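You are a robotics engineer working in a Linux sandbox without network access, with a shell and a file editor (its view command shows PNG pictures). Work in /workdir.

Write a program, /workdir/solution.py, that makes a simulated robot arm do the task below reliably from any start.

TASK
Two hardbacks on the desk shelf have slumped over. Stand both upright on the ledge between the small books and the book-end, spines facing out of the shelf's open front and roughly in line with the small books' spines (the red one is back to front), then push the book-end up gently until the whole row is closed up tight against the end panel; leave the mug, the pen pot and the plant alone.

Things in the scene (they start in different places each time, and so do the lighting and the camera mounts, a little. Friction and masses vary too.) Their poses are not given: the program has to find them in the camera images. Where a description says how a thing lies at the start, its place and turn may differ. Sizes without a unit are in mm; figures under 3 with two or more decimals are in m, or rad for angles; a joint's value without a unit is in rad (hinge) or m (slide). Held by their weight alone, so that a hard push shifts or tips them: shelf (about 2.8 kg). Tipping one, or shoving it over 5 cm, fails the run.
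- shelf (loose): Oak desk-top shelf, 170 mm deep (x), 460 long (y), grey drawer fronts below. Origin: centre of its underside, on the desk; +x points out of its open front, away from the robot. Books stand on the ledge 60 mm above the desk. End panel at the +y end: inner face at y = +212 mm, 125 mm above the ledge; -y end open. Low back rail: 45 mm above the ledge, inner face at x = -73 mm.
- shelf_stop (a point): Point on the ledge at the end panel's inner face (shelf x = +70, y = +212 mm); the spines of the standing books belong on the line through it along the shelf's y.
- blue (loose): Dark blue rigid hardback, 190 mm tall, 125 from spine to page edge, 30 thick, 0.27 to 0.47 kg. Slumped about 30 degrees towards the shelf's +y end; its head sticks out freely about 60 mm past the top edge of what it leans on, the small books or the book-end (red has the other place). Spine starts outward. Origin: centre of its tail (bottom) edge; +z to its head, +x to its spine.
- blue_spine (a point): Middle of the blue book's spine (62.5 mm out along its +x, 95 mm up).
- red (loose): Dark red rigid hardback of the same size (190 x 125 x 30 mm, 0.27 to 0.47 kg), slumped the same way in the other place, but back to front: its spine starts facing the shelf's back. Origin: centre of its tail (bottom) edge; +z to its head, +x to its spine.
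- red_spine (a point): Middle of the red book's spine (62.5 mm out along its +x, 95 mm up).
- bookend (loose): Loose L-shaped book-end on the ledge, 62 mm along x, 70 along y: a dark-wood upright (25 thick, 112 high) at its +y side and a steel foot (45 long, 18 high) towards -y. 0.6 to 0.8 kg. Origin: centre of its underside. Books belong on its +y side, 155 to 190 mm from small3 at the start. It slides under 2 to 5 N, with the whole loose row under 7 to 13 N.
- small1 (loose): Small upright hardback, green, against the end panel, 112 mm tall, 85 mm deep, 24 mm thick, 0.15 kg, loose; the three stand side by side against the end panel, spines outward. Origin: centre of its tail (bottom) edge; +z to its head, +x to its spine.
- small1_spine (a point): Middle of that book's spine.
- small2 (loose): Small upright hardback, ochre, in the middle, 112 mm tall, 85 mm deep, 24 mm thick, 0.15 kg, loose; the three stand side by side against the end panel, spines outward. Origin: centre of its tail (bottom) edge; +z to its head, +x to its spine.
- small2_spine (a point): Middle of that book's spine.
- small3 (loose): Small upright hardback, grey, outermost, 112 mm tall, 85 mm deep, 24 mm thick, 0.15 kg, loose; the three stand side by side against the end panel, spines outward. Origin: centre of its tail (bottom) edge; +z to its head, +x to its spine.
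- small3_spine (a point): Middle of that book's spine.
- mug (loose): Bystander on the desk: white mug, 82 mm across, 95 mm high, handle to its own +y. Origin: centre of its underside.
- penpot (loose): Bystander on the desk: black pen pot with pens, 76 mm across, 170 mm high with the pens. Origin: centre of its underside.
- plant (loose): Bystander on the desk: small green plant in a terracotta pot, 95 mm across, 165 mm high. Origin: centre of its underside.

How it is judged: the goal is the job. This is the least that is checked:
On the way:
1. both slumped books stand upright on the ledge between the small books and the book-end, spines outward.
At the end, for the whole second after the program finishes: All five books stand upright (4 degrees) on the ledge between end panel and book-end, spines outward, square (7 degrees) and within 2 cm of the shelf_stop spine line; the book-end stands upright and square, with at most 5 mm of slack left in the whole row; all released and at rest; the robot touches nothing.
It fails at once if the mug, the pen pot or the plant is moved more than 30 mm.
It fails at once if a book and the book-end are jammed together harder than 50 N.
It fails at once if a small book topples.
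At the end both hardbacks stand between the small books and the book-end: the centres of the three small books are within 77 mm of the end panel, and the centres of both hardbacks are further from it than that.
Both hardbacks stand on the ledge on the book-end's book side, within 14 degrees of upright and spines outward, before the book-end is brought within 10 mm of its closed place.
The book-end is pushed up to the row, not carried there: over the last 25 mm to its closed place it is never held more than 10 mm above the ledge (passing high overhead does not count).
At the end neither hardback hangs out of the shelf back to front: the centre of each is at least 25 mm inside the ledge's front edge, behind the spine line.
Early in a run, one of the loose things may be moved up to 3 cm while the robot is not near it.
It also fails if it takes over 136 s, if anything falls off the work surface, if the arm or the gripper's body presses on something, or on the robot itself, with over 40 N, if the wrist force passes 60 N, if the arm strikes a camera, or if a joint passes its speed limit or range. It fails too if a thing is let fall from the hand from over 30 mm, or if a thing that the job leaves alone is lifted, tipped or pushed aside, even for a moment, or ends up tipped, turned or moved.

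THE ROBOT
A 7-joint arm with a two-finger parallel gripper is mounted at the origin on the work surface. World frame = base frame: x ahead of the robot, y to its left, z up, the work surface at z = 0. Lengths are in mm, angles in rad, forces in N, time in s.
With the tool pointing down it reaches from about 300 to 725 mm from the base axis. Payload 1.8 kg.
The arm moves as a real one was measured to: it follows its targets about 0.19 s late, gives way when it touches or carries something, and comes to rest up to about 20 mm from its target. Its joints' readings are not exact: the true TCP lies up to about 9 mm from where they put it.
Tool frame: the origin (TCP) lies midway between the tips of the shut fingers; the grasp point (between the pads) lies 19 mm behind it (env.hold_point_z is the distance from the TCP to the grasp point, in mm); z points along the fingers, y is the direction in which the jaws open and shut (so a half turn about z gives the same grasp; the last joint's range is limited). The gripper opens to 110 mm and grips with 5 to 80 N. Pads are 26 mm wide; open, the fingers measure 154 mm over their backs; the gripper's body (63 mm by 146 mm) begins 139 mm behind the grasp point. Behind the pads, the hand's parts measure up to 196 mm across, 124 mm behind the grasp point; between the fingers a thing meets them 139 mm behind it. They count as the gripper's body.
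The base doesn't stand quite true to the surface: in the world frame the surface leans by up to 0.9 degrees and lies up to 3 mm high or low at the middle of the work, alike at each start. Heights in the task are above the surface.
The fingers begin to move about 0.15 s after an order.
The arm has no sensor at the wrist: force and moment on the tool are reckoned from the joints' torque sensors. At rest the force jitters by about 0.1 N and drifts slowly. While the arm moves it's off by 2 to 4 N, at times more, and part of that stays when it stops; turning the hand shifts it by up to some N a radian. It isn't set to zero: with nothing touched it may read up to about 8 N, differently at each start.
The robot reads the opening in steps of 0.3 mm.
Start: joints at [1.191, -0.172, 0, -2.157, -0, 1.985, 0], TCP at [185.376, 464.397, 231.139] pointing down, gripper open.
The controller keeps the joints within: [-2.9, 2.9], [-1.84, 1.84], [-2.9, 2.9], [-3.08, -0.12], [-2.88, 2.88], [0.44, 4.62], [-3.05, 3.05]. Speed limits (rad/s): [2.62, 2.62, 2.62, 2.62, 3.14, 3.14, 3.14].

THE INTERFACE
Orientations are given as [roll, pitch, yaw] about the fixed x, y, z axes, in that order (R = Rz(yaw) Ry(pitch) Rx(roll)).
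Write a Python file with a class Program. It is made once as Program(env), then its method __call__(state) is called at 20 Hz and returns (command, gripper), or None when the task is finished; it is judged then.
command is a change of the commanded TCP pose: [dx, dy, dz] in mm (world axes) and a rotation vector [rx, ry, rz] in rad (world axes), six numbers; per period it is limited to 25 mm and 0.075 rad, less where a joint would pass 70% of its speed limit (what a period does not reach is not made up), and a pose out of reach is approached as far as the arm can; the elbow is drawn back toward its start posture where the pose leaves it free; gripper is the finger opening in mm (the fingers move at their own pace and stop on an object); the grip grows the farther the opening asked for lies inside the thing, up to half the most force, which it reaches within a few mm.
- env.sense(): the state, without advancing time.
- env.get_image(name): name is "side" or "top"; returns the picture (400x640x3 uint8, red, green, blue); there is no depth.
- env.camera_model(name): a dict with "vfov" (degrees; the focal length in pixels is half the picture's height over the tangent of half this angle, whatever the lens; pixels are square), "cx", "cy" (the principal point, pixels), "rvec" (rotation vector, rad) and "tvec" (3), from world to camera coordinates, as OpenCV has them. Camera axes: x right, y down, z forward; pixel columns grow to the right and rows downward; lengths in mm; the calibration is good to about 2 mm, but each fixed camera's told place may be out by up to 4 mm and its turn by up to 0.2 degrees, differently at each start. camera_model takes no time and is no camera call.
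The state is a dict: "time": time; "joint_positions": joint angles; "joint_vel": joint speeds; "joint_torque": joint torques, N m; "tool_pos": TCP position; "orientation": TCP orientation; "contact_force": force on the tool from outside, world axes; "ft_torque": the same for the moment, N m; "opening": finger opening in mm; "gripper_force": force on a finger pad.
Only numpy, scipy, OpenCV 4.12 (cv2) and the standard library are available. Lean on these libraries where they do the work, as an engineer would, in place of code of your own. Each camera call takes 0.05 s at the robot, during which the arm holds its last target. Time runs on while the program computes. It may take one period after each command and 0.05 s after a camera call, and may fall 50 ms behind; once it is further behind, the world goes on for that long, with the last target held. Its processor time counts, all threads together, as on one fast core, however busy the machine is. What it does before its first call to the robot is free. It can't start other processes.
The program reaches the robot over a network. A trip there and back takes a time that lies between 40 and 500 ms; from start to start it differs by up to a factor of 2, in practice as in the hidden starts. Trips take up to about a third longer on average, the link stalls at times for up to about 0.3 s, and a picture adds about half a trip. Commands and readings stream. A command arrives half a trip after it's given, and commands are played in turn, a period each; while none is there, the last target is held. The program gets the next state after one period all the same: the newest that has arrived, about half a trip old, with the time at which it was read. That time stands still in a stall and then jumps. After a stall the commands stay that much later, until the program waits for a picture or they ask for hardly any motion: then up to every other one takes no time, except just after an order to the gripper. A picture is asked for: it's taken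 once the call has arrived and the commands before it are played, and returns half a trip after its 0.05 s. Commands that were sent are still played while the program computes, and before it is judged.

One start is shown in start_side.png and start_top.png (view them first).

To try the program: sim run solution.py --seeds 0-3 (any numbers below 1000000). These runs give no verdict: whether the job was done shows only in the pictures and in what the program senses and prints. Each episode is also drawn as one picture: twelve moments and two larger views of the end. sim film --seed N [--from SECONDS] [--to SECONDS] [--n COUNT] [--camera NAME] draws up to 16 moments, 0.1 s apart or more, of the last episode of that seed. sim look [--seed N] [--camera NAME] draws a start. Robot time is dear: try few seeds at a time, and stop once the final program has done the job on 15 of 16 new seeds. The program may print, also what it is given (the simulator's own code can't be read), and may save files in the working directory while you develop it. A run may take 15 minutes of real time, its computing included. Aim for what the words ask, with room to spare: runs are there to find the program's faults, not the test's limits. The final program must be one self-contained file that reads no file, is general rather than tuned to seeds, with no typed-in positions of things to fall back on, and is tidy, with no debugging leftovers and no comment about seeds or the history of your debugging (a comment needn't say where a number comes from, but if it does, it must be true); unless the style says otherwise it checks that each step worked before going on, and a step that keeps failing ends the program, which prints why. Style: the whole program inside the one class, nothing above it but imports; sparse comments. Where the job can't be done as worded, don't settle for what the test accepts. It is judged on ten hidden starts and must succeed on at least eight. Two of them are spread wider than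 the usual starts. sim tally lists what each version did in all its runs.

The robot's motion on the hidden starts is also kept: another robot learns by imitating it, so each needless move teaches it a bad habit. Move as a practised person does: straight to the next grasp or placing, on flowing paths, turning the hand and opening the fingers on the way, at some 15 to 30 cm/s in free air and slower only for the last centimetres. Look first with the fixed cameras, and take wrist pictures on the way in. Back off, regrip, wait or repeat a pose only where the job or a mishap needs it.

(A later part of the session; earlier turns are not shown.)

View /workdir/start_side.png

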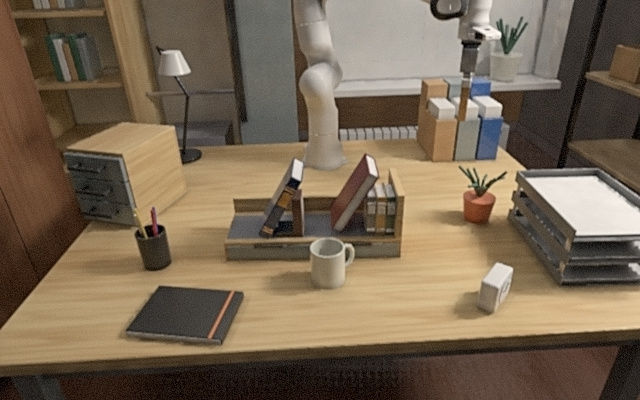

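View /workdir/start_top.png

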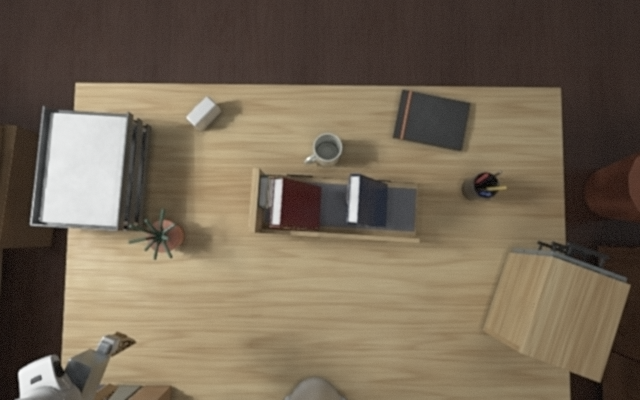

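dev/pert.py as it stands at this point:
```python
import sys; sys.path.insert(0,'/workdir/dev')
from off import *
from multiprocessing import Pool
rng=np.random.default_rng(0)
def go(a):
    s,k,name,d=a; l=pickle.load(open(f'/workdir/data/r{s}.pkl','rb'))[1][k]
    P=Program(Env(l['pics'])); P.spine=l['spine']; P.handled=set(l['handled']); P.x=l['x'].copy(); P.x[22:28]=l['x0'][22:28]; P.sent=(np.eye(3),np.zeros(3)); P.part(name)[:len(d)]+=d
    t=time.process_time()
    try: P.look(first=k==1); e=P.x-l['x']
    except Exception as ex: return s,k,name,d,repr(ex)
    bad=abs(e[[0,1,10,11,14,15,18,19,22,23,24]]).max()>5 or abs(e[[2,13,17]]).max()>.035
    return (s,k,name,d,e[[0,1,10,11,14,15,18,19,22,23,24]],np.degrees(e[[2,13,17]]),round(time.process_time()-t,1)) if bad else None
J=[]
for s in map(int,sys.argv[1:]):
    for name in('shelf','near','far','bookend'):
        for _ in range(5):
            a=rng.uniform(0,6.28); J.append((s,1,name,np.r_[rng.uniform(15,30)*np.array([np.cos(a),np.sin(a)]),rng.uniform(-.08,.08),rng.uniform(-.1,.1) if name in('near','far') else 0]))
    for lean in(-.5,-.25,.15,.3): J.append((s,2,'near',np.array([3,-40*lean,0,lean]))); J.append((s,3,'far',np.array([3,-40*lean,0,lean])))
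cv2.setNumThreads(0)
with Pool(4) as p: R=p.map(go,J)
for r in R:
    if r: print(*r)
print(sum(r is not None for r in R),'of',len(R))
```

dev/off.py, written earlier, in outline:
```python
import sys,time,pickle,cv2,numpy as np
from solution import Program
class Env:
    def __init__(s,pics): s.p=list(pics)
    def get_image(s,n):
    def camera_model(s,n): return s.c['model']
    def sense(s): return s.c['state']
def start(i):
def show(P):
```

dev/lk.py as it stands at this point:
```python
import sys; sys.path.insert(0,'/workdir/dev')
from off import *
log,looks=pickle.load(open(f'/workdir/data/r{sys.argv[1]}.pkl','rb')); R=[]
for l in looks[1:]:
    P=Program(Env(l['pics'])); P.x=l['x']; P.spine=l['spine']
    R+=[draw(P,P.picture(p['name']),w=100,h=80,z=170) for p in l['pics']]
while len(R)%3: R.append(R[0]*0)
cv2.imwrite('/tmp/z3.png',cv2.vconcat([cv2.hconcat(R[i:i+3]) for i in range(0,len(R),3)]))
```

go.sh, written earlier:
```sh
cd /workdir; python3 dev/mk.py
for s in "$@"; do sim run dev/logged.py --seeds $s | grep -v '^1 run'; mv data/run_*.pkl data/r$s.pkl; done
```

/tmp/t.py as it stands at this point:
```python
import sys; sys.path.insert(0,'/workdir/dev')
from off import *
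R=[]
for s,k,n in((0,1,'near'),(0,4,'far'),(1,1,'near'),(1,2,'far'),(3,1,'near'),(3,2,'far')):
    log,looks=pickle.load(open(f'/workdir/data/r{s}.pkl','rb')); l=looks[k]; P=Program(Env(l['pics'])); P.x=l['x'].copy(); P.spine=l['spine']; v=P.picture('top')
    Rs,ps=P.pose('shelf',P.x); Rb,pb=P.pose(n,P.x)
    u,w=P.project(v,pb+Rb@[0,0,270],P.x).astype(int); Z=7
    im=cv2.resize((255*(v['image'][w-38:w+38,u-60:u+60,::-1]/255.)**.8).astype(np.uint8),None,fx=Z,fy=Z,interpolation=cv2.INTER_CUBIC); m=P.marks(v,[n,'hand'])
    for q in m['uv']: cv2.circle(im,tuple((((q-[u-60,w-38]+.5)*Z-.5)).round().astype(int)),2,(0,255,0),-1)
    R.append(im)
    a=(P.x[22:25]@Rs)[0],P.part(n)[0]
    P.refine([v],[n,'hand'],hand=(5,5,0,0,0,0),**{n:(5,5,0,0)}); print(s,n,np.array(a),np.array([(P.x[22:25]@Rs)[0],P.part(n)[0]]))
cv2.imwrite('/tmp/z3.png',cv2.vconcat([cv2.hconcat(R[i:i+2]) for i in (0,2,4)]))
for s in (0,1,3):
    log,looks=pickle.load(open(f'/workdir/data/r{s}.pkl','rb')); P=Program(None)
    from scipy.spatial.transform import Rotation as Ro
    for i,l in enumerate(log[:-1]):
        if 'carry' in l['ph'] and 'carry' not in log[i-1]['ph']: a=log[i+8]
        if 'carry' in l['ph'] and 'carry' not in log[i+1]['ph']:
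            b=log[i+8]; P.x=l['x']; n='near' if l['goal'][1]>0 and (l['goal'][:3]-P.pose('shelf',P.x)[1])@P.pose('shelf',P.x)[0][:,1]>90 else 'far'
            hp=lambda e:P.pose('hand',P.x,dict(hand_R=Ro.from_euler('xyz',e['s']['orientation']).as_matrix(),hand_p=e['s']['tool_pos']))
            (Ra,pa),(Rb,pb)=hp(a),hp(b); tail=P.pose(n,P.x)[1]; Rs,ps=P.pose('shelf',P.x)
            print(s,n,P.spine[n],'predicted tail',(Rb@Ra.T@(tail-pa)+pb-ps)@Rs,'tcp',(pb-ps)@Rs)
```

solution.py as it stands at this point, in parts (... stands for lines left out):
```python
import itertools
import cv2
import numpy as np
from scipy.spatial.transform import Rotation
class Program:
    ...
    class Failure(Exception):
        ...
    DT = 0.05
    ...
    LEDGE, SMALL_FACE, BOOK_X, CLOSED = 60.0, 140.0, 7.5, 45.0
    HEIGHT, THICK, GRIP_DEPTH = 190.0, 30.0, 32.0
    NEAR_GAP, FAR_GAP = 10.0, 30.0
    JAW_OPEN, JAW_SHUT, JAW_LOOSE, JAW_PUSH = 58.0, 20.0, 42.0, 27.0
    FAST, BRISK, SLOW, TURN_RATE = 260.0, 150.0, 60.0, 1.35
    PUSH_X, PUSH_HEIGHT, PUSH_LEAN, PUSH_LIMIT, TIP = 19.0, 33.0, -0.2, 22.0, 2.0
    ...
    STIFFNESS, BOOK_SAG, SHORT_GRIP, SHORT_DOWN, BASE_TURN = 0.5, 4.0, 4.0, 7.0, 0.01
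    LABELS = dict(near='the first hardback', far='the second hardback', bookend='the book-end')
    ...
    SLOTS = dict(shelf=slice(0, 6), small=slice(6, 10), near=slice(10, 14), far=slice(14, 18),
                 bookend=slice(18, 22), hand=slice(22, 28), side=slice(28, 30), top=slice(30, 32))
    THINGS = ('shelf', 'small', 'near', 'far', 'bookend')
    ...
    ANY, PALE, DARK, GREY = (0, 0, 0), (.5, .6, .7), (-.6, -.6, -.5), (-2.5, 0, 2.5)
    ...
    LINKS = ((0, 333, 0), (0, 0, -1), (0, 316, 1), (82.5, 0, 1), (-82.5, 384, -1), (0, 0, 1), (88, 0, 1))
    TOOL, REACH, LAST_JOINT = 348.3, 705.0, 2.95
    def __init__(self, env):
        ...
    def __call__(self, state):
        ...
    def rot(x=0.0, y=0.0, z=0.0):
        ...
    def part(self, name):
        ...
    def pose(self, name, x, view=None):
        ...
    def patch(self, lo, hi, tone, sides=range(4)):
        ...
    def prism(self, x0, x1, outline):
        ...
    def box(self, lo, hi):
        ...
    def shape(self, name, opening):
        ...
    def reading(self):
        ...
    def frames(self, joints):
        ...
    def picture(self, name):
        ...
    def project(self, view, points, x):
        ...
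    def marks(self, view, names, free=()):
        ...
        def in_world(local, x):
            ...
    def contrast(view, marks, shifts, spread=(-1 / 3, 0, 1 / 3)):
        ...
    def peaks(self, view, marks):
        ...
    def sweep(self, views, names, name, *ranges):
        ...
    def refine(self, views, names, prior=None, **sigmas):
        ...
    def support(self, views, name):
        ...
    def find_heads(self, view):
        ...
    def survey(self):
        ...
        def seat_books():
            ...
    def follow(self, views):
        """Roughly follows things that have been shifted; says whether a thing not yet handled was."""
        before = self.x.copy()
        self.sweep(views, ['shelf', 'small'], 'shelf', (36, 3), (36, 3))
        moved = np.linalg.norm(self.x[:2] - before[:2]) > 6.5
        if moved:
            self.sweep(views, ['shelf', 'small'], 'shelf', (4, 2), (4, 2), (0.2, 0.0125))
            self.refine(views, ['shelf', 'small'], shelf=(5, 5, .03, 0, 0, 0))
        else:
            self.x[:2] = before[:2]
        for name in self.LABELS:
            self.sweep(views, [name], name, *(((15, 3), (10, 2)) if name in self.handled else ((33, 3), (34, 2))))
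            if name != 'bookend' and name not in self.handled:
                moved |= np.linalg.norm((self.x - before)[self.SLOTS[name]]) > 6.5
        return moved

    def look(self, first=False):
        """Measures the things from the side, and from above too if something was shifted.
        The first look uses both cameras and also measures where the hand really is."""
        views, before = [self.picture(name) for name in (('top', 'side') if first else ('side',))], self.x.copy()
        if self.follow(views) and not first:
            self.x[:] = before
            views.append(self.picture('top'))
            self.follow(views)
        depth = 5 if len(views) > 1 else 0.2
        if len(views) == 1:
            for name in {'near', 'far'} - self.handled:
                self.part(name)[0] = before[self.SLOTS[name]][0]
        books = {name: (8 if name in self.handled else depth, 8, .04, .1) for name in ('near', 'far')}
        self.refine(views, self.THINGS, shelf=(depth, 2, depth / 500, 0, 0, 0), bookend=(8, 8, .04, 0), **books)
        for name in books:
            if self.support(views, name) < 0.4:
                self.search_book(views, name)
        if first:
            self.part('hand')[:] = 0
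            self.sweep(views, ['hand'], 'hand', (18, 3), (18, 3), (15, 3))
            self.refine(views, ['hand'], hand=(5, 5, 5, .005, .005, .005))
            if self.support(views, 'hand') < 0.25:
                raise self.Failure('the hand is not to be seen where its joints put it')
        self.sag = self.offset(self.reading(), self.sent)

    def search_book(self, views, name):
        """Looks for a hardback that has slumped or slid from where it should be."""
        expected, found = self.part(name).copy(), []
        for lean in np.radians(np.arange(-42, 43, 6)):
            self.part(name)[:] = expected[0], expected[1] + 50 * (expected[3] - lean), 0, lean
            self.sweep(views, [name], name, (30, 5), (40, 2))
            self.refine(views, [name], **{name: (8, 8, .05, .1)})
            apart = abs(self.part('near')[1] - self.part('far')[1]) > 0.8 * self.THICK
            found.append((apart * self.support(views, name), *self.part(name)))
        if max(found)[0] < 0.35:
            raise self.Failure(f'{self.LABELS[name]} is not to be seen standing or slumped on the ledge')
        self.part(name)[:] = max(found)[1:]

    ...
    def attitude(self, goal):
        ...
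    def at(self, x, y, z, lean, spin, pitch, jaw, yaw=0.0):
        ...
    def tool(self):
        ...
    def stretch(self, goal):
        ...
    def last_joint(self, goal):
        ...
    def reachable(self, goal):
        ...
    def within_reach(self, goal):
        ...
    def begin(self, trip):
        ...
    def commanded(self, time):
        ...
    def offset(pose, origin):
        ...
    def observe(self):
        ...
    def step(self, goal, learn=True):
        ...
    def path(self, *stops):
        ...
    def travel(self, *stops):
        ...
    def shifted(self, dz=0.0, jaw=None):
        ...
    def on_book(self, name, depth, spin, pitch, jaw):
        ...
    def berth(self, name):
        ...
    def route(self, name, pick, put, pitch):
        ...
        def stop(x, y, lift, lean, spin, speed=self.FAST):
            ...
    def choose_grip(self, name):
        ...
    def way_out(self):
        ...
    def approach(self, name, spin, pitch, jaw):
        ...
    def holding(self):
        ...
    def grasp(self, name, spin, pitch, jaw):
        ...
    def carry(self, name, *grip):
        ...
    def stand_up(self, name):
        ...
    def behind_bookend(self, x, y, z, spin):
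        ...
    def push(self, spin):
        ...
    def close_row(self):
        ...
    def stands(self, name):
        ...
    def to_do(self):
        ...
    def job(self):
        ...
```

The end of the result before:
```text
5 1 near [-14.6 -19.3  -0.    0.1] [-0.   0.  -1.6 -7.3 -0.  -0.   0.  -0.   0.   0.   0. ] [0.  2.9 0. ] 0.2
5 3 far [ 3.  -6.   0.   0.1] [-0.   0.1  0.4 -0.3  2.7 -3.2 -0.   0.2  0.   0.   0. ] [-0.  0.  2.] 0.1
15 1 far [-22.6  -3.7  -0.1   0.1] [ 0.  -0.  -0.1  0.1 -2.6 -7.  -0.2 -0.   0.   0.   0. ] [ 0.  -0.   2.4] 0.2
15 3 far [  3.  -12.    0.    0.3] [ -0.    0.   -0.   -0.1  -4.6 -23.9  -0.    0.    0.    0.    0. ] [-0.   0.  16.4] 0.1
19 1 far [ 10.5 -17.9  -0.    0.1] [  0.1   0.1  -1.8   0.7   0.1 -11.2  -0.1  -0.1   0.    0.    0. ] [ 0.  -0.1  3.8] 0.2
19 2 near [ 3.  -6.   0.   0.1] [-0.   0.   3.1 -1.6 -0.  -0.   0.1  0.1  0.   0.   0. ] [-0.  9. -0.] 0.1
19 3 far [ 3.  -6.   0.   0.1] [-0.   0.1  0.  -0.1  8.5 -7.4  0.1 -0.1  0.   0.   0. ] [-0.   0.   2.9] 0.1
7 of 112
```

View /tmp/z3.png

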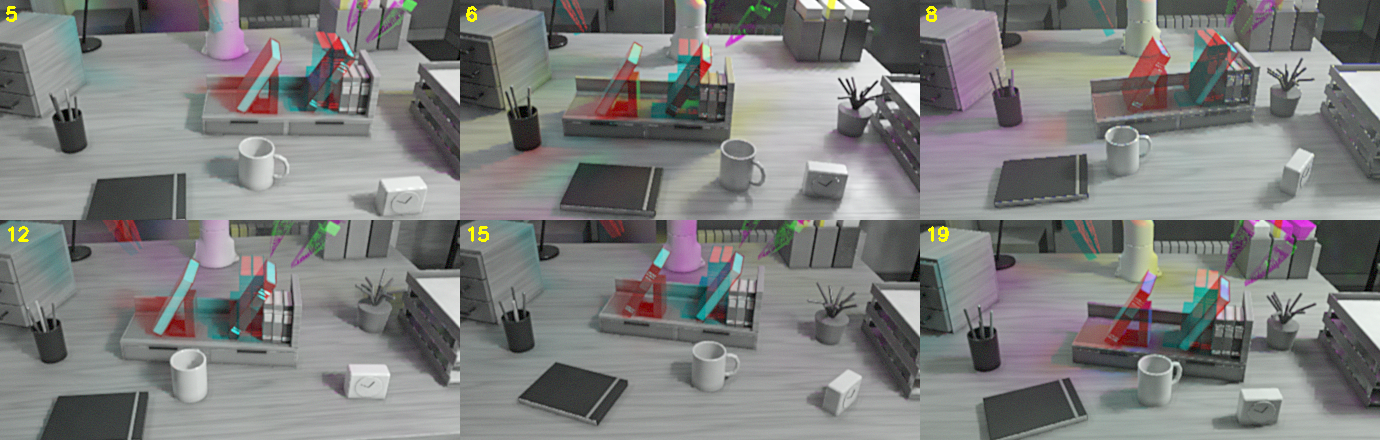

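```bash
cd /workdir; python3 - <<'E'
s=open('solution.py').read()
def rep(a,b,n=1):
    global s
    assert s.count(a)>=1,a
    s=s.replace(a,b)
rep("""            if name != 'bookend' and name not in self.handled:
                moved |= np.linalg.norm((self.x - before)[self.SLOTS[name]]) > 6.5
""","""        for name in ('near', 'far'):
            self.sweep(views, [name], name, (6, 3), (24, 2), (0, 1), (0.151, 0.025))
            if name not in self.handled:
                moved |= np.linalg.norm((self.x - before)[self.SLOTS[name]]) > 6.5
""")
rep("if self.support(views, name) < 0.4:","if self.support(views, name) < 0.5:")
rep("""        expected, found = self.part(name).copy(), []
""","""        expected = self.part(name).copy()
        found = [(self.support(views, name) + 0.05, *expected)]
""")
open('solution.py','w').write(s)
E
OMP_NUM_THREADS=1 python3 dev/pert.py 5 12 15 19
cat > dev/replay.py <<'E'
import sys; sys.path.insert(0,'/workdir/dev')
from off import *
for s in sys.argv[1:]:
    L=pickle.load(open(f'/workdir/data/r{s}.pkl','rb'))[1]
    for k,l in enumerate(L[1:5],1):
        P=Program(Env(l['pics'])); P.spine=l['spine']; P.handled=set(l['handled']); P.x=l['x0'].copy(); P.sent=(np.eye(3),np.zeros(3)); t=time.process_time()
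        try: P.look(first=k==1)
        except Exception as e: print(s,k,repr(e)); continue
        t=time.process_time()-t; v=[P.picture(p['name']) for p in l['pics']]
        print(s,k,show(P)[50:],[round(float(P.support(v,n)),2) for n in('near','far','bookend')],round(t,2))
E
python3 dev/replay.py 5 12 15 19 6 8
```

```text
12 2 near [ 3.  10.   0.  -0.2] [-0.   0.2  4.4 22.4  0.  -0.1  0.  -0.1  0.   0.   0. ] [ 0.  -6.8 -0. ] 0.1
12 3 far [ 3.  10.   0.  -0.2] [-0.   0.   0.9  0.3  4.5 27.6  0.   0.   0.   0.   0. ] [0.  0.  9.3] 0.3
15 3 far [ 3.  20.   0.  -0.5] [ -0.    0.    0.3   0.  -31.9  89.8  -0.   -0.    0.    0.    0. ] [ -0.   -0.  -29.4] 0.3
15 3 far [ 3.  10.   0.  -0.2] [-0.   0.   0.  -0.2  1.4 39.5 -0.   0.   0.   0.   0. ] [ -0.    0.1 -12.2] 0.3
19 3 far [ 3.  10.   0.  -0.2] [-0.  -0.  -0.1 -0.   6.3 34.9  0.1 -0.   0.   0.   0. ] [ -0.    0.  -10.2] 0.3
19 3 far [ 3.  -6.   0.   0.1] [-0.   0.   0.  -0.   5.3 -0.8  0.1 -0.1  0.   0.   0. ] [-0.   0.   0.4] 0.1
6 of 112
5 1 1.3 58.4  1.  31.1] F [  10.5 -127.6   -1.1   30. ] E [ 35.3 -59.   -0.7] H [-5.9  0.5 -0.7  0.   0.  -0. ] [0.67, 0.7, 0.8] 0.23
5 2  4.7 112.6  -1.   -0.7] F [  10.5 -127.5   -1.5   30.1] E [ 35.3 -59.2  -0.7] H [-5.9  0.5 -0.7  0.   0.  -0. ] [0.75, 0.7, 0.73] 0.09
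5 3  5.2 111.6  -1.3  -0.3] F [ 2.6 52.8  0.2 -0.6] E [ 34.9 -55.2  -2. ] H [-5.9  0.5 -0.7  0.   0.  -0. ] [0.75, 0.8, 0.75] 0.09
5 4  5.4 127.   -0.3  -1.1] F [-3.7 94.4  2.1 -0.1] E [19.5 49.  -3.4] H [-5.9  0.5 -0.7  0.   0.  -0. ] [0.7, 0.88, 0.62] 0.08
12 1 0.2 60.5 -0.1 30.1] F [  -2.3 -140.2   -0.1   30.4] E [ 20.6 -71.6  -0.4] H [-3.3  1.6  1.   0.2 -0.   0. ] [0.74, 0.64, 0.65] 0.21
12 2  2.8 113.    1.4  -0.5] F [  -2.3 -140.5   -0.3   30.5] E [ 20.5 -71.5  -0.5] H [-3.3  1.6  1.   0.2 -0.   0. ] [0.75, 0.62, 0.7] 0.09
12 3  4.6 113.    0.9  -0.3] F [ 2.4 57.4  0.7 -0.4] E [ 20.5 -71.5  -0.9] H [-3.3  1.6  1.   0.2 -0.   0. ] [0.82, 0.69, 0.77] 0.08
12 4  3.1 125.    1.1  -1. ] F [ 3.5 93.9  0.3  0. ] E [25.5 43.7  0.3] H [-3.3  1.6  1.   0.2 -0.   0. ] [0.65, 0.7, 0.77] 0.07
15 1 6.7 58.9 -1.  30.7] F [  22.  -150.    -0.1   30.3] E [ 34.8 -81.1  -0.4] H [-2.6  3.7  1.2  0.2  0.  -0. ] [0.66, 0.66, 0.79] 0.2
15 2  2.7 117.4  -1.3  -0. ] F [  22.  -150.     0.1   30.3] E [ 35.4 -81.   -0.4] H [-2.6  3.7  1.2  0.2  0.  -0. ] [0.64, 0.64, 0.78] 0.08
15 3  2.9 118.2  -1.7  -0.6] F [ 9.9 54.6  0.4  0.3] E [ 35.  -81.3  -0.6] H [-2.6  3.7  1.2  0.2  0.  -0. ] [0.65, 0.74, 0.81] 0.08
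15 4  2.4 124.    1.2  -0.9] F [ 9.1 94.1 -0.1  0.3] E [19.3 44.1 -0.4] H [-2.6  3.7  1.2  0.2  0.  -0. ] [0.58, 0.79, 0.72] 0.07
19 1 9.  59.9 -1.2 30.6] F [  14.5 -131.9   -0.2   30.3] E [ 30.9 -63.5  -0.6] H [-1.2  1.  -1.   0.1  0.1 -0.1] [0.59, 0.7, 0.81] 0.19
19 2  6.7 124.   -0.5   0.1] F [  14.5 -132.    -0.3   30.2] E [ 31.4 -63.3  -1.1] H [-1.2  1.  -1.   0.1  0.1 -0.1] [0.75, 0.78, 0.78] 0.09
19 3  6.6 124.6  -0.6   0. ] F [ 8.  59.2  2.  -0.8] E [ 32.5 -63.   -0. ] H [-1.2  1.  -1.   0.1  0.1 -0.1] [0.74, 0.74, 0.73] 0.08
19 4  6.6 126.4  -0.8  -0.8] F [ 3.8 92.6  1.3  0.7] E [18.3 44.6 -0.1] H [-1.2  1.  -1.   0.1  0.1 -0.1] [0.73, 0.73, 0.8] 0.07
6 1 N [-0.2 60.9 -0.8 30.3] F [  18.1 -129.7   -0.1   30.3] E [ 38.7 -60.9  -0.5] H [-5.3  1.3  0.3  0.1  0.   0. ] [0.73, 0.57, 0.82] 0.19
6 2 N [ 12.9 117.3  -0.2   0.3] F [  18.1 -129.1   -0.5   30.4] E [ 38.3 -60.3  -0.8] H [-5.6  1.1 -0.3 -0.   0.1  0. ] [0.82, 0.61, 0.88] 0.08
6 3 N [ 12.9 117.5  -0.2   0.1] F [ 9.9 55.3  1.   0.8] E [ 39.2 -59.8  -0.3] H [-5.6  5.9  3.6  0.   0.   0. ] [0.86, 0.6, 0.77] 0.08
6 4 N [ 12.7 128.3  -0.1  -1.3] F [10.6 96.2  1.  -0.2] E [39.3 45.3 -0.1] H [-5.6  0.9  0.9  0.1  0.1  0. ] [0.76, 0.82, 0.75] 0.07
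8 1 4.2 59.  -0.1 30.5] F [   3.8 -129.3   -0.4   29.8] E [ 20.7 -60.7  -0.5] H [-2.6 -0.5  3.3  0.   0.1 -0. ] [0.61, 0.68, 0.81] 0.2
8 2  4.5 124.2   0.2  -0.6] F [   3.8 -128.3   -0.3   30.3] E [ 19.6 -59.4  -0.3] H [-2.3 -0.7  2.7  0.   0.1 -0. ] [0.66, 0.69, 0.83] 0.11
8 3  4.3 125.5   0.2  -0.8] F [ 7.2 61.4 -0.7 -0.4] E [ 21.4 -59.4  -0.2] H [-2.3  2.3  4.2  0.   0.1  0. ] [0.58, 0.72, 0.71] 0.1
8 4  3.7 115.9   0.8   2.5] F [ 6.7 95.4 -0.8 -0.2] E [21.2 46.  -0.6] H [-2.3 -1.3  3.1  0.1  0.1 -0. ] [0.66, 0.65, 0.63] 0.07
```

```bash
cd /workdir; python3 - <<'E'
s=open('solution.py').read()
def rep(a,b,n=1):
    global s
    assert s.count(a)>=1,a
    s=s.replace(a,b)
rep("""        for name in ('near', 'far'):
            self.sweep(views, [name], name, (6, 3), (24, 2), (0, 1), (0.151, 0.025))
            if name not in self.handled:
""","""            if name != 'bookend' and name not in self.handled:
""")
rep("""            if self.support(views, name) < 0.5:
                self.search_book(views, name)""","""            if self.support(views, name) < 0.54:
                self.search_book(views, name, before[self.SLOTS[name]])""")
rep("def search_book(self, views, name):","def search_book(self, views, name, expected):")
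rep("""        expected = self.part(name).copy()
        found = [(self.support(views, name) + 0.05, *expected)]
""","""        found = [(self.support(views, name) + 0.06, *self.part(name))]
""")
rep("if max(found)[0] < 0.35:","if max(found)[0] < 0.42:")
open('solution.py','w').write(s)
E
OMP_NUM_THREADS=1 python3 dev/pert.py 5 12 15 19; sed -i 's/EXTRA=%s\\nclass Rec:"%"True"/XX/; s/^EXTRA=True/EXTRA=True/' dev/mk.py; bash dev/go.sh 20 21 22 23 24 25 | grep -v support | cut -c1-200
```

```text
5 1 near [-14.6 -19.3  -0.    0.1] [-0.   0.  -1.6 -7.3 -0.  -0.   0.  -0.   0.   0.   0. ] [0.  2.9 0. ] 0.2
5 3 far [ 3.  -6.   0.   0.1] [-0.   0.1  0.4 -0.3  2.7 -3.2 -0.   0.2  0.   0.   0. ] [-0.  0.  2.] 0.1
15 3 far [ 3.  -6.   0.   0.1] [-0.   0.  -0.  -0.   6.3 -1.4 -0.   0.   0.   0.   0. ] [-0. -0.  1.] 0.2
19 3 far [ 3.  -6.   0.   0.1] [-0.   0.1  0.  -0.1  8.5 -7.4  0.1 -0.1  0.   0.   0. ] [-0.   0.   2.9] 0.1
4 of 112
seed 20: ran (32.36 s, 0.43 s of it while the program computed)
  peaks (forces smoothed over 0.04 s; joint_speed as a share of its limit): {'wrist_N': 14.17, 'joint_speed': 0.57}
  printed:
    t0.7 cpu0.35 sh [458.1  11.1   0.7] sm [ 30.7 175.9] N [13.4 59.7 -0.1 30.3] F [  -6.7 -148.7   -0.7   30. ] E [ 18.4 -80.5  -1.6] H [0. 0. 0. 0. 0. 0.]
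    near -1 [180.   0.   0.]
    t4.2 cpu0.22 sh [458.4  11.1   0.6] sm [ 30.7 175.9] N [13.1 59.5  0.1 30.5] F [  -7.4 -148.2   -1.    30. ] E [ 17.4 -81.   -1.6] H [-5.2 -2.4 -1.1  0.   0.3 -0. ]
    far 1 [0. 0. 0.]
    t13.6 cpu0.12 sh [458.3  11.    0.6] sm [ 30.7 175.9] N [  8.6 122.2  -0.7  -0.1] F [  -7.4 -147.3   -1.6   29.4] E [ 17.2 -80.7  -1.7] H [-5.2 -2.4 -1.1  0.   0.3 -0. ]
    t22.8 cpu0.08 sh [458.3  11.    0.6] sm [ 30.7 175.9] N [  9.9 123.4  -0.   -0.7] F [13.  60.2  1.  -0.6] E [ 17.5 -79.9  -1.7] H [-5.2 -2.4 -1.1  0.   0.3 -0. ]
    t28.7 cpu0.06 sh [458.3  11.1   0.6] sm [ 30.7 175.9] N [ 10.2 126.1  -0.   -1.3] F [12.3 94.7  0.8 -0.5] E [31.3 43.3 -0.1] H [-5.2 -2.4 -1.1  0.   0.3 -0. ]
    Done: both hardbacks stand and the row is closed.
    t30.9 cpu0.13 sh [458.3  11.2   0.6] sm [ 30.7 175.9] N [  9.5 125.9   0.3  -0.7] F [12.8 94.1  0.6 -0.5] E [29.6 43.3  1. ] H [-6.9  0.9 -6.5  0.1  0.  -0. ]
seed 20 drawn, picture: /workdir/pics/film_35_20.png
seed 21: ran (31.6 s, 0.53 s of it while the program computed)
  peaks (forces smoothed over 0.04 s; joint_speed as a share of its limit): {'wrist_N': 14.83, 'joint_speed': 0.42}
  printed:
    t0.7 cpu0.29 sh [551.5  54.6 -12. ] sm [ 29.3 176.1] N [ 1.4 60.3 -1.2 30. ] F [   0.4 -128.9   -0.2   30.2] E [ 21.5 -59.8  -1.1] H [0. 0. 0. 0. 0. 0.]
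    near 1 [ 0.  0. -6.]
    t4.4 cpu0.17 sh [551.4  54.5 -12. ] sm [ 29.3 176.1] N [ 1.  60.7 -1.1 30.3] F [  -0.1 -128.7   -0.8   30.6] E [ 22.2 -60.1  -0.5] H [-0.4  2.  -0.9  0.1  0.1 -0. ]
    far -1 [  0. 180.   0.]
    t11.4 cpu0.21 sh [551.3  53.5 -12. ] sm [ 29.3 176.1] N [  8.3 110.7   0.6   0.2] F [  -6.3 -127.2   -0.5   30.3] E [ 21.7 -58.9  -0.6] H [-0.4  2.  -0.9  0.1  0.1 -0. ]
    t22.1 cpu0.07 sh [551.3  53.7 -12. ] sm [ 29.3 176.1] N [ 11.4 109.8   0.5   0.1] F [-1.  54.3  1.4 -0.4] E [ 23.2 -58.5  -0.1] H [-0.4  2.  -0.9  0.1  0.1 -0. ]
    t27.9 cpu0.09 sh [551.3  53.9 -12. ] sm [ 29.3 176.1] N [ 13.9 125.4   0.8  -0.7] F [-0.4 92.1  0.1  1.5] E [20.9 45.5 -0.5] H [-0.4  2.  -0.9  0.1  0.1 -0. ]
    Done: both hardbacks stand and the row is closed.
    t30.0 cpu0.22 sh [551.5  55.  -11.9] sm [ 29.3 176.1] N [  9.3 125.4   1.2  -1.3] F [-5.2 91.5  0.2  1.1] E [20.4 44.4 -0.3] H [-2.6  2.1  2.8  0.1  0.   0. ]
seed 21 drawn, picture: /workdir/pics/film_36_21.png
seed 22: ran (35.68 s, 0.48 s of it while the program computed)
  peaks (forces smoothed over 0.04 s; joint_speed as a share of its limit): {'wrist_N': 13.39, 'joint_speed': 0.55}
  printed:
    t1.1 cpu0.35 sh [552.5  72.9   4.1] sm [ 29.6 176.1] N [ 9.  59.5 -0.3 30.4] F [   8.7 -144.3   -0.5   30.4] E [ 36.  -77.7  -0.4] H [0. 0. 0. 0. 0. 0.]
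    near 1 [0. 0. 0.]
    t5.1 cpu0.17 sh [552.7  72.8   4.1] sm [ 29.6 176.1] N [ 9.  59.3 -0.3 30.6] F [   6.3 -146.2   -0.4   31. ] E [ 36.4 -77.7  -0.3] H [-3.3 -0.5  1.3  0.1  0.1 -0. ]
    far -1 [180.   0.   0.]
    t14.3 cpu0.09 sh [552.7  72.    4.1] sm [ 29.6 176.1] N [  6.7 112.2  -0.2  -0.3] F [   6.3 -145.    -0.8   31.1] E [ 36.7 -77.1  -0.3] H [-3.3 -0.5  1.3  0.1  0.1 -0. ]
    t25.5 cpu0.08 sh [552.7  71.9   4.1] sm [ 29.6 176.1] N [  8.8 113.2  -0.1  -0.5] F [ 3.  55.8  0.1  0.1] E [ 25.7 -74.5  -0.1] H [-3.3 -0.5  1.3  0.1  0.1 -0. ]
    t31.5 cpu0.07 sh [552.7  71.8   4.1] sm [ 29.6 176.1] N [  9.7 126.3   1.   -0.7] F [ 4.  92.9  1.2 -0.2] E [18.8 43.6  0.2] H [-3.3 -0.5  1.3  0.1  0.1 -0. ]
    Done: both hardbacks stand and the row is closed.
    t34.1 cpu0.16 sh [552.8  72.8   4.2] sm [ 29.6 176.1] N [  6.7 125.1   1.5  -0.8] F [-0.2 93.6  1.3 -0.6] E [20.4 42.9  1.3] H [-0.9 -1.7  5.8  0.1  0.   0. ]
seed 22 drawn, picture: /workdir/pics/film_37_22.png
seed 23: ran (32.52 s, 0.64 s of it while the program computed)
  peaks (forces smoothed over 0.04 s; joint_speed as a share of its limit): {'wrist_N': 14.42, 'joint_speed': 0.41}
  printed:
    t0.9 cpu0.47 sh [488.8 -10.4 -11.3] sm [ 29.3 176. ] N [ 6.1 59.8 -0.8 30.3] F [  13.5 -142.7   -0.1   30.4] E [ 33.9 -72.3  -0.8] H [0. 0. 0. 0. 0. 0.]
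    near 1 [0. 0. 0.]
    t4.9 cpu0.20 sh [488.8 -10.3 -11.3] sm [ 29.3 176. ] N [ 5.5 60.  -0.9 30.4] F [  13.6 -142.9    0.    30.4] E [ 28.5 -73.6  -0.4] H [-1.7 -3.3  0.9  0.1  0.  -0. ]
    far -1 [  0. 180.   0.]
    t11.9 cpu0.06 sh [488.8 -10.2 -11.3] sm [ 29.3 176. ] N [ 10.2 110.3   0.1   0. ] F [  13.7 -142.6   -0.6   30.4] E [ 31.3 -73.   -0.8] H [-1.7 -3.3  0.9  0.1  0.  -0. ]
    t23.1 cpu0.06 sh [488.7 -10.2 -11.3] sm [ 29.3 176. ] N [ 10.4 110.3   0.7  -0.5] F [ 2.5 50.5  3.6  0.2] E [ 29.9 -72.9   0.2] H [-1.7 -3.3  0.9  0.1  0.  -0. ]
    t28.6 cpu0.06 sh [488.7 -10.3 -11.3] sm [ 29.3 176. ] N [ 11.4 123.1   2.4  -0.4] F [ 2.  91.4  1.6  1.4] E [21.4 44.1  0.1] H [-1.7 -3.3  0.9  0.1  0.  -0. ]
    Done: both hardbacks stand and the row is closed.
    t30.9 cpu0.14 sh [488.8 -10.  -11.2] sm [ 29.3 176. ] N [  9.6 123.6   1.9  -0.3] F [-5.1 92.7  1.8  0.2] E [20.8 43.4  0.4] H [-8.1 -4.4  1.5  0.1 -0.  -0. ]
seed 23 drawn, picture: /workdir/pics/film_38_23.png
seed 24: ran (30.89 s, 0.57 s of it while the program computed)
  peaks (forces smoothed over 0.04 s; joint_speed as a share of its limit): {'wrist_N': 12.45, 'joint_speed': 0.55}
  printed:
    t0.8 cpu0.33 sh [551.6  68.5   0.3] sm [ 30.5 175.5] N [ 1.  58.6 -0.2 30.9] F [  -9.1 -129.8   -1.4   30.1] E [ 17.4 -61.4  -1.5] H [0. 0. 0. 0. 0. 0.]
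    near -1 [180.   0.   0.]
    t4.2 cpu0.21 sh [551.4  68.5   0.2] sm [ 30.5 175.5] N [ 0.9 59.  -0.2 31. ] F [  -9.4 -129.1   -1.7   30. ] E [ 17.3 -61.7  -1.7] H [-5.9  1.3 -2.9  0.   0.1 -0. ]
    far 1 [0. 0. 0.]
    t13.6 cpu0.06 sh [551.4  68.3   0.2] sm [ 30.5 175.5] N [  3.5 121.3  -2.    0.2] F [  -9.4 -129.1   -2.2   30.2] E [ 17.6 -61.2  -1.9] H [-5.9  1.3 -2.9  0.   0.1 -0. ]
    t22.3 cpu0.06 sh [551.4  68.3   0.2] sm [ 30.5 175.5] N [  5.6 121.5  -2.7   0.1] F [15.7 58.6  0.5 -0.4] E [ 19.  -61.2  -2.1] H [-5.9  1.3 -2.9  0.   0.1 -0. ]
    t27.2 cpu0.08 sh [551.3  68.2   0.2] sm [ 30.5 175.5] N [  6.9 126.1  -2.4  -0.7] F [18.7 94.8 -0.1 -0.1] E [24.8 44.  -1.6] H [-5.9  1.3 -2.9  0.   0.1 -0. ]
    Done: both hardbacks stand and the row is closed.
    t29.4 cpu0.13 sh [551.5  68.7   0.1] sm [ 30.5 175.5] N [  2.5 126.2  -1.6  -0.7] F [15.  95.2 -0.1 -0.1] E [22.8 44.4 -1. ] H [-3.7 -1.4  2.8  0.1  0.   0. ]
seed 24 drawn, picture: /workdir/pics/film_39_24.png
seed 25: ran (35.1 s, 0.68 s of it while the program computed)
  peaks (forces smoothed over 0.04 s; joint_speed as a share of its limit): {'wrist_N': 11.34, 'joint_speed': 0.54}
  printed:
    t1.1 cpu0.27 sh [596.5 -63.2  -3.6] sm [ 25.5 176.7] N [ 7.  59.4 -1.3 30.4] F [   8.7 -145.8   -1.    29.9] E [ 31.8 -80.5   3.2] H [0. 0. 0. 0. 0. 0.]
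    near -1 [180.   0.   0.]
    t5.6 cpu0.22 sh [596.5 -63.1  -3.6] sm [ 25.5 176.7] N [ 6.5 59.3 -1.5 30.5] F [   8.4 -146.    -1.1   29.9] E [ 31.8 -81.3   4.7] H [-7.2  3.5 -2.6  0.3  0.1 -0. ]
    far 1 [0. 0. 0.]
    t15.7 cpu0.06 sh [596.5 -63.   -3.6] sm [ 25.5 176.7] N [  3.8 125.9   0.6  -0.9] F [   8.4 -146.4   -1.2   30. ] E [ 32.2 -81.6   5.3] H [-7.2  3.5 -2.6  0.3  0.1 -0. ]
    t24.9 cpu0.09 sh [596.5 -63.   -3.6] sm [ 25.5 176.7] N [  3.6 127.1   0.4  -1.4] F [11.1 69.1 -0.3 -0.9] E [ 32.4 -81.8   5.4] H [-7.2  3.5 -2.6  0.3  0.1 -0. ]
    t30.8 cpu0.07 sh [596.5 -63.   -3.6] sm [ 25.5 176.7] N [  4.5 127.5   0.4  -1.5] F [11.6 95.3  0.2 -0.8] E [22.4 43.2  3.9] H [-7.2  3.5 -2.6  0.3  0.1 -0. ]
    Done: both hardbacks stand and the row is closed.
    t33.5 cpu0.18 sh [596.6 -63.2  -3.7] sm [ 25.5 176.7] N [  6.9 127.3   0.5  -1.2] F [13.3 95.4 -0.2 -0.3] E [23.8 43.4  2.5] H [-8.5 -0.3  4.3  0.  -0.   0. ]
seed 25 drawn, picture: /workdir/pics/film_40_25.png
```

```bash
cd /workdir; cat > dev/place.py <<'E'
import sys; sys.path.insert(0,'/workdir/dev')
from off import *
for s in sys.argv[1:]:
    log,L=pickle.load(open(f'/workdir/data/r{s}.pkl','rb')); P=Program(None); k=0
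    for i,l in enumerate(log[:-1]):
        if 'carry' in l['ph'] and 'carry' not in log[i-1]['ph']: a=log[i+3]; g=log[i-1]['goal']
        if 'carry' in l['ph'] and 'carry' not in log[i+1]['ph']:
            b=log[i+6]; P.x=l['x']; n=('near','far')[min(k,1)]; k+=1; Rs,ps=P.pose('shelf',P.x)
            def hp(e): P.state=e['s']; return P.pose('hand',P.x,dict(hand=P.reading()))
            (Ra,pa),(Rb,pb)=hp(a),hp(b); tail=P.pose(n,P.x)[1]; pred=(Rb@Ra.T@(tail-pa)+pb-ps)@Rs
            print(s,n.ljust(4),'red ' if L[0]['spine'][n]<0 else 'blue','grasp err',(pa-g[:3])@Rs,'tcp',(pb-ps)@Rs-[0,0,60],'pred',pred[:2],'seen',L[3]['x'][P.SLOTS[n]][:2],'after push',L[4]['x'][P.SLOTS[n]][:1].round(1),'both',L[-1]['x'][P.SLOTS[n]][:1].round(1))
E
python3 dev/place.py 5 12 15 19 20 21 22 23 24 25 | sort -k2,3
python3 - <<'E'
import pickle,cv2,numpy as np
for s in (8,20,21,22,23):
    L=pickle.load(open(f'/workdir/data/r{s}.pkl','rb'))[1]
    for n,roi in(('side',np.s_[250:390,20:620]),('top',np.s_[60:170,40:600])):
        I=[p['image'].mean(2)[roi].astype(np.float32) for l in L for p in l['pics'] if p['name']==n]; out=[]
        for b in I[1:]:
            h=lambda a:cv2.GaussianBlur(a,(0,0),1)-cv2.GaussianBlur(a,(0,0),5)
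            W=cv2.findTransformECC(h(I[0]),h(b),np.eye(2,3,dtype=np.float32),cv2.MOTION_TRANSLATION)[1]; out.append(W[:,2].astype(float).round(2).tolist())
        print(s,n,out)
E
python3 dev/lk.py 21
```

View /tmp/z3.png

```text
15 far  blue grasp err [-4.  -2.2  2.2] tcp [  8.6  54.3 157.9] pred [10.2 57.4] seen [ 9.9 54.5] after push [9.] both [12.3]
19 far  blue grasp err [ 2.4 -1.  -0.3] tcp [  9.2  58.7 155.8] pred [ 2.4 59.1] seen [ 8.2 59.4] after push [2.5] both [2.4]
20 far  blue grasp err [-0.7 -0.4  1.7] tcp [ 12.7  58.7 159. ] pred [ 8.8 59.5] seen [13.  60.2] after push [12.3] both [12.8]
24 far  blue grasp err [-1.8 -1.1  2. ] tcp [ 12.2  56.4 158.1] pred [ 9.5 57.2] seen [15.7 58.6] after push [18.7] both [15.]
25 far  blue grasp err [-1.4  0.9  2.4] tcp [ 13.8  63.5 157.7] pred [ 9.7 63.6] seen [11.1 69.1] after push [11.6] both [13.3]
12 far  red  grasp err [-0.1 -2.2  0.6] tcp [ 11.   50.8 157.1] pred [12.5 48.3] seen [ 2.4 57.4] after push [3.5] both [3.6]
21 far  red  grasp err [-0.9 -2.   0.9] tcp [ 13.   48.4 158.2] pred [12.6 44.2] seen [-1.  54.3] after push [-0.4] both [-5.2]
22 far  red  grasp err [ 0.4 -2.4  1.9] tcp [ 13.3  49.9 157.5] pred [16.2 45. ] seen [ 3.  55.8] after push [4.] both [-0.2]
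23 far  red  grasp err [-3.7 -0.1  3.2] tcp [  9.3  48.1 161.2] pred [ 6.1 45. ] seen [ 2.5 50.5] after push [2.] both [-5.1]
5 far  red  grasp err [-2.7 -1.8  1.5] tcp [  8.1  49.9 159.5] pred [ 5.5 44.6] seen [ 2.6 52.8] after push [-3.4] both [-3.3]
12 near blue grasp err [ 1.3 -1.2  2.4] tcp [  7.5 114.3 157.6] pred [  1.8 115.5] seen [  4.6 113. ] after push [3.1] both [4.]
21 near blue grasp err [-1.  -1.2  3. ] tcp [  9.4 110.2 157.9] pred [  6.2 111.3] seen [ 11.4 109.8] after push [13.9] both [9.3]
22 near blue grasp err [ 2.6 -1.2  1.9] tcp [ 11.6 112.3 157. ] pred [  5.1 112.8] seen [  8.8 113.2] after push [9.7] both [6.7]
23 near blue grasp err [1.6 0.2 2.9] tcp [ 10.4 111.1 159.4] pred [  5.4 110.5] seen [ 10.4 110.3] after push [11.4] both [9.6]
5 near blue grasp err [ 1.  -1.8  0.7] tcp [  6.1 110.3 154.7] pred [  1.2 110.6] seen [  5.2 111.6] after push [6.] both [1.8]
15 near red  grasp err [ 1.7 -1.6  2.2] tcp [  8.1 110.3 160.4] pred [ 12.5 107.8] seen [  2.4 118.3] after push [1.5] both [0.9]
19 near red  grasp err [ 2.8 -0.3  2.6] tcp [ 11.5 115.1 160.6] pred [ 15.5 113.1] seen [  6.6 124.6] after push [6.3] both [6.8]
20 near red  grasp err [ 2.8 -3.   0.2] tcp [ 12.3 113.2 157.7] pred [ 17.2 111.1] seen [  9.9 123.4] after push [10.2] both [9.5]
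24 near red  grasp err [ 0.8 -0.7  3.9] tcp [ 11.8 112.9 160.9] pred [ 15.3 110.5] seen [  5.6 121.5] after push [6.9] both [2.5]
25 near red  grasp err [ 3.9 -1.   1.5] tcp [ 12.3 116.7 159.8] pred [ 15.4 116.3] seen [  3.6 127.1] after push [4.5] both [6.9]
8 side [[0.05, -0.01], [0.04, -0.01], [0.05, -0.02], [0.04, -0.02], [0.03, -0.02]]
8 top [[0.01, 0.02], [-0.02, -0.02]]
20 side [[0.0, 0.01], [0.01, 0.01], [-0.0, -0.0], [0.01, 0.0], [-0.02, 0.0]]
20 top [[0.03, -0.02], [-0.01, 0.0]]
21 side [[-0.03, 0.01], [-0.03, 0.03], [-0.01, 0.02], [-0.03, 0.02], [-0.01, 0.0]]
21 top [[-0.0, -0.01], [-0.0, -0.01], [-0.01, 0.01]]
22 side [[0.02, 0.03], [0.02, 0.02], [0.01, 0.0], [0.03, 0.0], [-0.0, 0.03]]
22 top [[0.01, -0.02], [-0.02, -0.08]]
23 side [[0.06, 0.01], [0.0, 0.01], [0.01, 0.01], [-0.0, 0.0], [0.0, -0.0]]
23 top [[-0.05, -0.04], [0.0, 0.01]]
```

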